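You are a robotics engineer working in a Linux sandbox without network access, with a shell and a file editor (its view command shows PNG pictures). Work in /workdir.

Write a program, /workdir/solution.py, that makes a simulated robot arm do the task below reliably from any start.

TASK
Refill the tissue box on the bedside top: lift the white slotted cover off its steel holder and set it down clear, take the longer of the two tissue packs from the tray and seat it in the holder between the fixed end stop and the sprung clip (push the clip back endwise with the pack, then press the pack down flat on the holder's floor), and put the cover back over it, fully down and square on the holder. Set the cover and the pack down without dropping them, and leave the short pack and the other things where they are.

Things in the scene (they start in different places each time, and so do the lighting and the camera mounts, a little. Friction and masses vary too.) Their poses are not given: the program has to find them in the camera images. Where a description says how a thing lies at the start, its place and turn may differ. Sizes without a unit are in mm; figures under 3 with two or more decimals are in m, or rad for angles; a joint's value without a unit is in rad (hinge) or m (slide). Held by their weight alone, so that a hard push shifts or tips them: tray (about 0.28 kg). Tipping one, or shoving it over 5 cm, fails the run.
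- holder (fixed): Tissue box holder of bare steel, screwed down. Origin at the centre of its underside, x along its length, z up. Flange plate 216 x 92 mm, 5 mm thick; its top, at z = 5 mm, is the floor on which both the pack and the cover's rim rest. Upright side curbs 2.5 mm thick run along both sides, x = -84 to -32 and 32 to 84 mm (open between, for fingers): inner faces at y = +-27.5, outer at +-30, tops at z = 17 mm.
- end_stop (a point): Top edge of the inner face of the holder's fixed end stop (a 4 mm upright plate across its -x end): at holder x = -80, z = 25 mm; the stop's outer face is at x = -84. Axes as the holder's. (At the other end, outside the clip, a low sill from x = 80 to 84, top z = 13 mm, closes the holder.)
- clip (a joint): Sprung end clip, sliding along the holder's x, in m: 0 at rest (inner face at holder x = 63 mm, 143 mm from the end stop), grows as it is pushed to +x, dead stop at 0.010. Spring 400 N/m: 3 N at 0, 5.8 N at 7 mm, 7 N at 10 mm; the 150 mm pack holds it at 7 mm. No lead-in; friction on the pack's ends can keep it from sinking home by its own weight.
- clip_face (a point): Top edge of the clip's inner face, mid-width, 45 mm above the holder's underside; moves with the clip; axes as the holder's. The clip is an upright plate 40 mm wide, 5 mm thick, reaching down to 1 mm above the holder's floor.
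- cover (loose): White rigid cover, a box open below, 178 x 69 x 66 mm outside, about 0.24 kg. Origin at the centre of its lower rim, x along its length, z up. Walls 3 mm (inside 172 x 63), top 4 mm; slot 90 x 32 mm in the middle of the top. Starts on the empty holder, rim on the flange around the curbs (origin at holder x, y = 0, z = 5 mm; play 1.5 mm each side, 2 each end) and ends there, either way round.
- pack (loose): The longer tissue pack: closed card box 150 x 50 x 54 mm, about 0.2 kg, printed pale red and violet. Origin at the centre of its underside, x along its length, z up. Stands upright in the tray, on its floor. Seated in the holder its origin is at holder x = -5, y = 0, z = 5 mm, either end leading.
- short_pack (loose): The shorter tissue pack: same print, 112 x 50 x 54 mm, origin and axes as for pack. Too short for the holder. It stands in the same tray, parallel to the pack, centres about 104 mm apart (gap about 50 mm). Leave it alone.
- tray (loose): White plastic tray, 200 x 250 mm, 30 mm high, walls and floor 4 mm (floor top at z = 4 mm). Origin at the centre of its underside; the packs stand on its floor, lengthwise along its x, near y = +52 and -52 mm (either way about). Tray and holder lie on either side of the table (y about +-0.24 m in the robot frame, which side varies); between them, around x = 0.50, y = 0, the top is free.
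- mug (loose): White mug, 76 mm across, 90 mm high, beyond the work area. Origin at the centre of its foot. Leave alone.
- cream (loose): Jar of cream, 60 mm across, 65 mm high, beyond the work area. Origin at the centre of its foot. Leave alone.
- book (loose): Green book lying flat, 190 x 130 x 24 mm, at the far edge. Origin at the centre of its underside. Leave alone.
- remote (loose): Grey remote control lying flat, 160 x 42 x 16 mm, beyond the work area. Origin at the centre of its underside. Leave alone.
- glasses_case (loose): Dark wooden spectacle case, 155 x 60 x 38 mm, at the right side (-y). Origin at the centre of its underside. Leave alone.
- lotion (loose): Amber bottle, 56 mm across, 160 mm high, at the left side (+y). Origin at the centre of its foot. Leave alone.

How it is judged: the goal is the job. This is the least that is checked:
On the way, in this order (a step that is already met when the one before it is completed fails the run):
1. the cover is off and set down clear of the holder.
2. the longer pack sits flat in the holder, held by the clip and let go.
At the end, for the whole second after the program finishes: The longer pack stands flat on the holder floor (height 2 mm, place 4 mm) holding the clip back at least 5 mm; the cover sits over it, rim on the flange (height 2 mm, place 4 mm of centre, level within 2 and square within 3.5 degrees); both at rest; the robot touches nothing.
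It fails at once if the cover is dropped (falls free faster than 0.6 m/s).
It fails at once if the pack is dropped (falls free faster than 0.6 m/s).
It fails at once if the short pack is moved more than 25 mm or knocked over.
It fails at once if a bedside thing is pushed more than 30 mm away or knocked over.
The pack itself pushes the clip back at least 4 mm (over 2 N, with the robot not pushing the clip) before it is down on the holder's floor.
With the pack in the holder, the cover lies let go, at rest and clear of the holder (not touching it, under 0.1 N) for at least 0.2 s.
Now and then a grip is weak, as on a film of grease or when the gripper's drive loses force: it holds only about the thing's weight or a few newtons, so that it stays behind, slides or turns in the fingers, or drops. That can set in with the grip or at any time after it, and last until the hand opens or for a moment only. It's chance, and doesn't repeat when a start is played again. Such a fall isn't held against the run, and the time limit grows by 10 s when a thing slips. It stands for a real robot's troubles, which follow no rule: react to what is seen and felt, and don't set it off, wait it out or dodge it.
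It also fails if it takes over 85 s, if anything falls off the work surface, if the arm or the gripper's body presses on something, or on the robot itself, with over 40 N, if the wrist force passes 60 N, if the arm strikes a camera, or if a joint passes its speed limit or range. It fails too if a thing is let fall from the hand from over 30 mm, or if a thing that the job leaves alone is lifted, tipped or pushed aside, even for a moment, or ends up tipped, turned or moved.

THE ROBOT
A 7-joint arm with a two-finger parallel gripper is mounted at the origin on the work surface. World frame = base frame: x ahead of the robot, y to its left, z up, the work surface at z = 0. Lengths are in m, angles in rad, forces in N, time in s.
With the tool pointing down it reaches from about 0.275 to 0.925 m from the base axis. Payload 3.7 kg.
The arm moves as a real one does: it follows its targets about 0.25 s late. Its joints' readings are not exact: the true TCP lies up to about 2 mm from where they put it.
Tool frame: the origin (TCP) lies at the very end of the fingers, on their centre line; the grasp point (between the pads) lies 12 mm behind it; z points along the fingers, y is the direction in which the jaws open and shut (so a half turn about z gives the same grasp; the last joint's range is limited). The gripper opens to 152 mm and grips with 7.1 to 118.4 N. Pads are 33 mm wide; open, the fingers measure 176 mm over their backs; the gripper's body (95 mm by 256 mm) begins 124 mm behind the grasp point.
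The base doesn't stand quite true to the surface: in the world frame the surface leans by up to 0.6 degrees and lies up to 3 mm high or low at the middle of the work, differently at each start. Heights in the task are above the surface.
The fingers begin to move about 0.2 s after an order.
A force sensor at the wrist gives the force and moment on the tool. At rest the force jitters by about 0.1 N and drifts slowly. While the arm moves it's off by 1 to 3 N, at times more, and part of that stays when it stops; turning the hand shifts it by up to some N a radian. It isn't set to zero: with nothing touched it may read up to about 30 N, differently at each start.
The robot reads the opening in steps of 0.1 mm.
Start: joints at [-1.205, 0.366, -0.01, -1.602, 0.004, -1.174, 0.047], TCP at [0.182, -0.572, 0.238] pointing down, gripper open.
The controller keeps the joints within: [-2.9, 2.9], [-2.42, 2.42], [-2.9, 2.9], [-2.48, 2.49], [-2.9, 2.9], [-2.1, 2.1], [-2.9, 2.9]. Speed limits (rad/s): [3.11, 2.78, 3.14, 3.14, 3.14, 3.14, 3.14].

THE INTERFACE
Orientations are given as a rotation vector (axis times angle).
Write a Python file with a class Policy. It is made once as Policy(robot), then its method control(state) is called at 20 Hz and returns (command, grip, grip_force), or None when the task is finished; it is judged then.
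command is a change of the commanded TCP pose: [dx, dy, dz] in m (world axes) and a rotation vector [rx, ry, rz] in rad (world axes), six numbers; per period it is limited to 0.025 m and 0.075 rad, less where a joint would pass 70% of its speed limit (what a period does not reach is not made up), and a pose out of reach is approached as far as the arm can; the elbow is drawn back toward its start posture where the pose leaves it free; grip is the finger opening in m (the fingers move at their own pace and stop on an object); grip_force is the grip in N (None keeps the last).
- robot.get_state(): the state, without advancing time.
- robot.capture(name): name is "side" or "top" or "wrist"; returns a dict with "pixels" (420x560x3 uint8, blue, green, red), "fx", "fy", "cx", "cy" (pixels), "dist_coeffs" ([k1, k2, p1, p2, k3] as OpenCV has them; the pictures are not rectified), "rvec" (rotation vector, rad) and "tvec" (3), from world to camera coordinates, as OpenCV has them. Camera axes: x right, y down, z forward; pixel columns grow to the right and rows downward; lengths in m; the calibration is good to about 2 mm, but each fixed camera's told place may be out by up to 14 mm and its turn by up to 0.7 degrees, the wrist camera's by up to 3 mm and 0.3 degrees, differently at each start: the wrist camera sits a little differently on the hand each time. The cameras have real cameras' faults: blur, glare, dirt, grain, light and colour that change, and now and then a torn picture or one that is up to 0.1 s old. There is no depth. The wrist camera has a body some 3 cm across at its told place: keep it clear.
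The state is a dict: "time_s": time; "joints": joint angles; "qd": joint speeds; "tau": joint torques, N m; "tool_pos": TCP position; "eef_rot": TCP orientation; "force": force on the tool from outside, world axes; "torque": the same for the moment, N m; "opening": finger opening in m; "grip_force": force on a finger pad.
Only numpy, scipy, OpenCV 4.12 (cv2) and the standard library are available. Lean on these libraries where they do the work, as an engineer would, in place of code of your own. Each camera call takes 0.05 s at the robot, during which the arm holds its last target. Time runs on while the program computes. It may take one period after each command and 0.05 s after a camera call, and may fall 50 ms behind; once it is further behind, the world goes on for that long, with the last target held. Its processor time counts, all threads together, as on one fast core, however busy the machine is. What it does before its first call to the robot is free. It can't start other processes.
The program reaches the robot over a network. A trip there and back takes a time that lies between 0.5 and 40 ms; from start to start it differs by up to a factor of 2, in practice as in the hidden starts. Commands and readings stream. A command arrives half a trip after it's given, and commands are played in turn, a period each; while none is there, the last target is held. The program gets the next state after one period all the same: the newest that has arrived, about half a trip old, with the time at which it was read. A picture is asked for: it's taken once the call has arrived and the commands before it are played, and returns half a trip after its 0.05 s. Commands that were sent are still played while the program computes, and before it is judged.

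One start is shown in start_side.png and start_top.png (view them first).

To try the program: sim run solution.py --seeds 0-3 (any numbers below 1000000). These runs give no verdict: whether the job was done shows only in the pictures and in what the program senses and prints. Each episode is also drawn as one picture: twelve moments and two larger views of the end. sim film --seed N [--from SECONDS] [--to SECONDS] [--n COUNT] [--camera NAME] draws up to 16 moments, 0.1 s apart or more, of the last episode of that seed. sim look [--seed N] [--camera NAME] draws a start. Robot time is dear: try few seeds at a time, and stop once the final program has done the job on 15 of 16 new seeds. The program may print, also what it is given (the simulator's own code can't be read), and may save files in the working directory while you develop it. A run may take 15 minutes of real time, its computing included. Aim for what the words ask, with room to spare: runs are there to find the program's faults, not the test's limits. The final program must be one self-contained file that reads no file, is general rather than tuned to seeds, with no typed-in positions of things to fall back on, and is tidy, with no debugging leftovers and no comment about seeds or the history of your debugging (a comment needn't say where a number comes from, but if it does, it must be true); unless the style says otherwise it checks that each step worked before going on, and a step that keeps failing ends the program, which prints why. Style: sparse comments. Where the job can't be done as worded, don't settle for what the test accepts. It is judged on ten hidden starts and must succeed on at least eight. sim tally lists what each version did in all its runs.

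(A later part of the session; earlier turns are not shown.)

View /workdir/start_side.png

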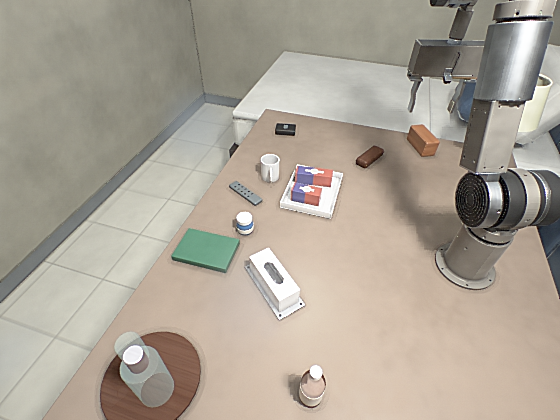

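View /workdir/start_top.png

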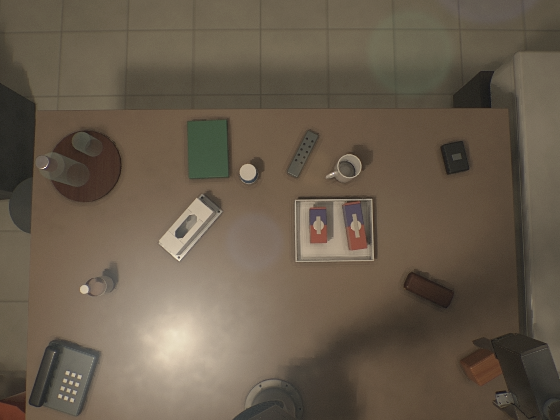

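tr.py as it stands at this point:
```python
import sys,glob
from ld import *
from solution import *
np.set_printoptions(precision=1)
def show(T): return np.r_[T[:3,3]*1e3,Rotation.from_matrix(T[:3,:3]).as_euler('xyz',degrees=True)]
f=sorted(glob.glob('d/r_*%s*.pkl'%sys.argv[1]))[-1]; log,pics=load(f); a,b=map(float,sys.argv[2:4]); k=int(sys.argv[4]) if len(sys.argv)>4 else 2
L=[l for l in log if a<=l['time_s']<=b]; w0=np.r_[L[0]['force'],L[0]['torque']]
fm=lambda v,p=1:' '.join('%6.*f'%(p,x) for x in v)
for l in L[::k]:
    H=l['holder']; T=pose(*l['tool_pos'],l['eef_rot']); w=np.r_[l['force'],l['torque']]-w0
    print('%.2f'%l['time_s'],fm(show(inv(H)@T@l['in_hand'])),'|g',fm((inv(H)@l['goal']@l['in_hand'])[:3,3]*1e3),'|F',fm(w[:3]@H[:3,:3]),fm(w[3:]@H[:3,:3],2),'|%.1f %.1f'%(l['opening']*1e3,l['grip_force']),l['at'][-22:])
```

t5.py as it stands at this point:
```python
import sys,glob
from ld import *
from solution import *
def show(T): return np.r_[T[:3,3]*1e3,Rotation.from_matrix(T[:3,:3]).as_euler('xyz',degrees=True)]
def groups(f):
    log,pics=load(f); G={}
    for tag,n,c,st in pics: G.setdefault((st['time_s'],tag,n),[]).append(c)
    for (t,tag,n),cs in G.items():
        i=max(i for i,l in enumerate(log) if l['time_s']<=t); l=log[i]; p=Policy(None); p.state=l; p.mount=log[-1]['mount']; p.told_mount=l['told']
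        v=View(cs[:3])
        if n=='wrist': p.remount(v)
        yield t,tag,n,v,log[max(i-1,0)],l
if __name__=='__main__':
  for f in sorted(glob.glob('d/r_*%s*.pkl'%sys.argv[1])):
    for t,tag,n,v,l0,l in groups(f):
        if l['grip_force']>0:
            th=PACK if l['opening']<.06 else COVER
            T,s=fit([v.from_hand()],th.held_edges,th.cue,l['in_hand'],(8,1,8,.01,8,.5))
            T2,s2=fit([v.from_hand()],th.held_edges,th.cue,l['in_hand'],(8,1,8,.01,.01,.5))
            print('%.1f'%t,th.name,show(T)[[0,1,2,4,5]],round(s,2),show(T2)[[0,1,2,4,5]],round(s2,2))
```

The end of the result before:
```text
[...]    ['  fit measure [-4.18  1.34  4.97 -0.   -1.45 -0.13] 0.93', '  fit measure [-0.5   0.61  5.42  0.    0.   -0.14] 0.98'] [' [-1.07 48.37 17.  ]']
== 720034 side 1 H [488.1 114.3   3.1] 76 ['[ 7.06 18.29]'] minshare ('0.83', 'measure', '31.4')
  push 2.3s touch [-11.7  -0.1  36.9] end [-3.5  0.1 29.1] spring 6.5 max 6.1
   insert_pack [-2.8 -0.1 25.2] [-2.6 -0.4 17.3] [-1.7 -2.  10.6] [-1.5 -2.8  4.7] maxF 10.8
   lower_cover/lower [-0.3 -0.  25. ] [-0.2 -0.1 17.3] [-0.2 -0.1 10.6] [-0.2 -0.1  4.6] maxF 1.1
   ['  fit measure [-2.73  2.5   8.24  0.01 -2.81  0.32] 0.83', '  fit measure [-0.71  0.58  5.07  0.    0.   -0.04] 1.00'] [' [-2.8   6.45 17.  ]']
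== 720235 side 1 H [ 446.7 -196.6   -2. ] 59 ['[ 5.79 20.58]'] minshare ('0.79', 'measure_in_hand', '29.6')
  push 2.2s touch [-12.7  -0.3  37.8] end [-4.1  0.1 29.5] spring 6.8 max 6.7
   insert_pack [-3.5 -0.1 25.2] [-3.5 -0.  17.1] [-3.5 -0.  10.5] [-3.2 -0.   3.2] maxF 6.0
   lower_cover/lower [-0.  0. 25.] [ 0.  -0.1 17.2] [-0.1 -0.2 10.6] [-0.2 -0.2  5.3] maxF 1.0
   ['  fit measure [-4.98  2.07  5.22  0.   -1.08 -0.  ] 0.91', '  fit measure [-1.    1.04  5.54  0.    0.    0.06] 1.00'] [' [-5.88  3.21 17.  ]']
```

```bash
cd /workdir; grep -E "^ (2[4-9]|3[01])" d/r_*720034.txt; python3 tr.py 720034 27.2 30.4; grep -E "^ 1[3-9]" d/r_*716282.txt d/r_*708629.txt;  python3 - <<'E'
from t5 import *
ims=[]
for f in sorted(glob.glob('d/r_*.pkl'))[-4:]:
    for t,tag,n,v,l0,l in groups(f):
        if tag.startswith('measure_packs') or 'press_pack' in tag or tag.startswith('seating_the_pack/locate'): ims.append(v.image[:300].astype(np.uint8))
sheet(ims,w=3)
E
```

View /workdir/m.png

```text
 26.4   fit measure_in_hand [  1.62  -0.19  12.1  180.     0.    -0.  ] 1.00
 29.5   fit measure_in_hand [  1.17   0.24  12.1  180.     0.    -0.  ] 0.85
 31.4   fit measure [-5.2   2.56  5.55  0.    0.    0.55] 0.92
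 31.4   fit measure [-2.73  2.5   8.24  0.01 -2.81  0.32] 0.83
 31.4   fit measure [-5.26  2.6   6.41  0.    0.    0.55] 1.00
 31.4 the pack is seated
27.22   -2.8   -0.1   25.6   -0.0   -0.0   -0.0 |g   -2.8   -0.0   23.4 |F    0.0    0.0    0.0   0.00   0.00   0.00 |49.9 13.0 _pack/insert_pack/move
27.32   -2.8   -0.1   24.9   -0.0   -0.0   -0.0 |g   -2.8   -0.0   22.7 |F    0.2    0.2    0.3  -0.01  -0.01   0.01 |49.9 13.0 _pack/insert_pack/move
27.42   -2.8   -0.1   24.2   -0.0   -0.0    0.0 |g   -2.8   -0.0   22.0 |F    0.5    0.0    0.0   0.01  -0.01  -0.02 |49.9 13.0 _pack/insert_pack/move
27.52   -2.8   -0.0   23.5   -0.0   -0.0    0.0 |g   -2.8   -0.0   21.4 |F    0.3    0.0   -0.3  -0.01  -0.02  -0.00 |49.9 13.0 _pack/insert_pack/move
27.62   -2.8   -0.0   22.8   -0.0   -0.0    0.0 |g   -2.8   -0.0   20.7 |F    0.2   -0.2   -0.0  -0.00  -0.02   0.01 |49.9 13.0 _pack/insert_pack/move
27.72   -2.8   -0.0   22.1   -0.0   -0.0    0.0 |g   -2.8   -0.0   20.1 |F    0.1    0.1    0.0   0.01  -0.03  -0.01 |49.9 13.0 _pack/insert_pack/move
27.82   -2.8    0.0   21.4    0.0    0.0    0.0 |g   -2.8   -0.0   19.4 |F    0.3    0.2    0.0   0.03  -0.01  -0.01 |49.9 13.0 _pack/press_pack/lower
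27.92   -2.8    0.0   20.7    0.0    0.0    0.0 |g   -2.8   -0.0   18.2 |F    0.1    0.0   -0.2   0.02  -0.03  -0.00 |49.9 13.0 _pack/press_pack/lower
28.02   -2.8   -0.0   20.1   -0.0   -0.0    0.0 |g   -2.8   -0.0   17.0 |F    0.3   -0.0    0.0   0.03  -0.03   0.01 |49.9 13.0 _pack/press_pack/lower
28.12   -2.7   -0.1   19.3   -0.0   -0.0    0.0 |g   -2.8   -0.0   15.8 |F    0.4    0.4    0.0   0.05  -0.03   0.01 |49.9 13.0 _pack/press_pack/lower
28.22   -2.7   -0.2   18.3   -0.0   -0.0    0.0 |g   -2.8   -0.0   14.6 |F    0.2    0.2   -0.1   0.05  -0.02   0.02 |49.9 13.0 _pack/press_pack/lower
28.32   -2.6   -0.4   17.3   -0.0   -0.0    0.0 |g   -2.8   -0.0   13.4 |F   -0.0   -0.2   -0.1   0.08  -0.02   0.04 |49.9 13.0 _pack/press_pack/lower
28.42   -2.4   -0.6   16.2   -0.0   -0.0    0.0 |g   -2.8   -0.0   12.2 |F    0.4    0.3    0.2   0.09   0.00   0.02 |49.9 13.0 _pack/press_pack/lower
28.52   -2.3   -0.9   15.1   -0.1   -0.0    0.0 |g   -2.8   -0.0   11.0 |F   -0.2    0.3   -0.5   0.10   0.00   0.04 |49.9 13.0 _pack/press_pack/lower
28.62   -2.1   -1.2   14.0   -0.1   -0.0    0.0 |g   -2.8   -0.0    9.8 |F   -0.1    0.1   -0.5   0.09   0.03   0.04 |49.9 13.0 _pack/press_pack/lower
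28.72   -2.0   -1.5   12.8   -0.1   -0.1    0.0 |g   -2.8   -0.0    8.6 |F   -0.2    0.5   -0.8   0.09   0.06   0.03 |49.9 13.0 _pack/press_pack/lower
28.82   -1.8   -1.7   11.7   -0.1   -0.1    0.0 |g   -2.8   -0.0    7.4 |F    0.1    0.1   -0.0   0.08   0.08   0.04 |49.9 13.0 _pack/press_pack/lower
28.92   -1.7   -2.0   10.6   -0.1   -0.1    0.0 |g   -2.8   -0.0    6.2 |F   -0.2    0.3   -0.6   0.08   0.10   0.04 |49.9 13.0 _pack/press_pack/lower
29.02   -1.6   -2.3    9.5   -0.2   -0.1    0.0 |g   -2.8   -0.0    5.0 |F   -0.7    0.5   -0.1   0.07   0.26   0.03 |49.9 13.0 _pack/press_pack/lower
29.12   -1.6   -2.5    8.4   -0.2   -0.1    0.0 |g   -2.8   -0.0    3.8 |F   -1.2    0.4   -0.2   0.07   0.39   0.06 |49.9 13.0 _pack/press_pack/lower
29.22   -1.6   -2.7    7.3   -0.2   -0.1    0.0 |g   -2.8   -0.0    2.6 |F   -1.9    0.5    0.1   0.22   0.53   0.11 |49.9 13.0 _pack/press_pack/lower
29.32   -1.6   -2.6    6.0   -0.2   -0.1   -0.0 |g   -2.8   -0.0    1.4 |F   -1.0   -0.2    0.0  -0.05   0.38   0.02 |49.9 13.0 _pack/press_pack/lower
29.42   -1.6   -2.7    5.0   -0.2   -0.1   -0.1 |g   -2.8   -0.0    4.8 |F   -0.9    0.4   18.1   0.44   0.20  -0.16 |50.0 13.0 insert_pack/press_pack
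29.52   -1.4   -2.8    4.6   -0.2   -0.1   -0.0 |g   -2.8   -0.0    4.8 |F   -0.2    0.6   25.7   0.40   0.08  -0.05 |50.0 13.0 ating_the_pack/release
29.70   -1.4   -2.8    4.7   -0.3   -0.1    0.0 |g   -2.8   -0.0    4.8 |F    0.3   -2.8   12.9  -0.59  -0.02  -0.15 |50.0 13.0 ating_the_pack/release
29.80   -1.4   -2.8    4.7   -0.3   -0.1    0.0 |g   -2.8   -0.0    4.8 |F    1.2   -3.5   10.0  -0.76  -0.31  -0.12 |50.0 13.0 ating_the_pack/release
29.90   -0.8   -2.2    4.6   -0.2   -0.2   -0.0 |g   -2.8   -0.0    4.8 |F    7.0    0.3    1.3  -0.05  -1.76  -0.11 |58.6 0.0 ating_the_pack/release
30.00   -0.5   -2.1    4.6   -0.2   -0.2    0.0 |g   -2.8   -0.0   10.9 |F    6.9   -0.1    1.8  -0.09  -1.77  -0.10 |63.4 0.0 w_from_above/rise/move
30.10   -0.4   -2.0    4.5   -0.2   -0.2    0.1 |g   -2.8   -0.0   29.1 |F    6.9   -0.1    0.9  -0.07  -1.75  -0.11 |63.9 0.0 w_from_above/rise/move
30.20   -2.3   -0.0    4.8    0.1   -0.0    0.0 |g   -2.8   -0.0   53.4 |F    7.4   -0.1   -0.9  -0.11  -1.78  -0.13 |64.0 0.0 w_from_above/rise/move
30.30   -5.9    5.7   10.5    0.7    0.3   -0.0 |g   -2.8   -0.0   76.2 |F    6.5   -1.7   -2.8  -0.65  -1.96  -0.09 |64.0 1.1 w_from_above/rise/move
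30.40   -6.6    7.7   26.5    0.9    0.3   -0.0 |g   -2.8   -0.0   88.3 |F    6.0    0.8    0.7  -0.04  -1.76  -0.13 |64.0 0.0 w_from_above/rise/move
d/r_1799218581716282.txt: 14.0   fit measure_holder [-0.09  0.83  0.    0.    0.   -0.28] 1.00
d/r_1799218581716282.txt: 15.3   fit measure_holder [ 0.28  0.03  0.    0.    0.   -0.22] 0.97
d/r_1799218581716282.txt: 15.3   fit measure_holder [ 0.13  0.45  0.    0.    0.   -0.45] 0.97
d/r_1799218581716282.txt: 15.3   fit measure_holder [ 0.02  0.54  0.    0.    0.   -0.49] 1.00
d/r_1799218581716282.txt: 15.3   fit measure_holder [ 0.44  0.26  0.    0.    0.   -0.49] 0.94
d/r_1799218581716282.txt: 15.3   clip evidence [ 3.7 17.3]
d/r_1799218581716282.txt: 17.8   fit measure [423.27 243.56   2.64   0.     0.     2.73] 0.94
d/r_1799218581716282.txt: 17.8   fit measure [423.3  243.52   2.86  -0.    -0.09   2.8 ] 0.94
d/r_1799218581716282.txt: 17.8   fit measure [422.83 243.34   2.8    0.     0.     2.73] 1.00
d/r_1799218581716282.txt: 17.8   fit measure_packs [421.1  182.45  -1.3    0.     0.   170.06] 0.47
d/r_1799218581708629.txt: 13.5   fit measure_holder [ 0.    1.6  -0.    0.    0.   -0.01] 1.00
d/r_1799218581708629.txt: 14.8   fit measure_holder [ 0.13  0.3  -0.    0.    0.   -0.14] 0.99
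d/r_1799218581708629.txt: 14.8   fit measure_holder [ 0.12  0.89 -0.    0.    0.   -0.42] 0.92
d/r_1799218581708629.txt: 14.8   fit measure_holder [ 0.04  0.78 -0.    0.    0.   -0.41] 1.00
d/r_1799218581708629.txt: 14.8   fit measure_holder [ 0.57  0.61 -0.    0.    0.   -0.41] 0.50
d/r_1799218581708629.txt: 14.8   clip evidence [ 6.37 16.19]
d/r_1799218581708629.txt: 17.1   fit measure [ 515.9  -313.25    7.25    0.      0.      3.31] 0.80
d/r_1799218581708629.txt: 17.1   fit measure [ 516.77 -313.2     7.49   -0.     -1.12    3.32] 0.82
d/r_1799218581708629.txt: 17.1   fit measure [ 515.88 -313.27    6.85    0.      0.      3.31] 1.00
d/r_1799218581708629.txt: 17.1   fit measure_packs [ 520.22 -260.17    2.04    0.      0.      1.52] 1.00
d/r_1799218581708629.txt: 19.4   fit grasp [  0.96  -0.02  12.3  180.     0.    -0.  ] 0.97
```

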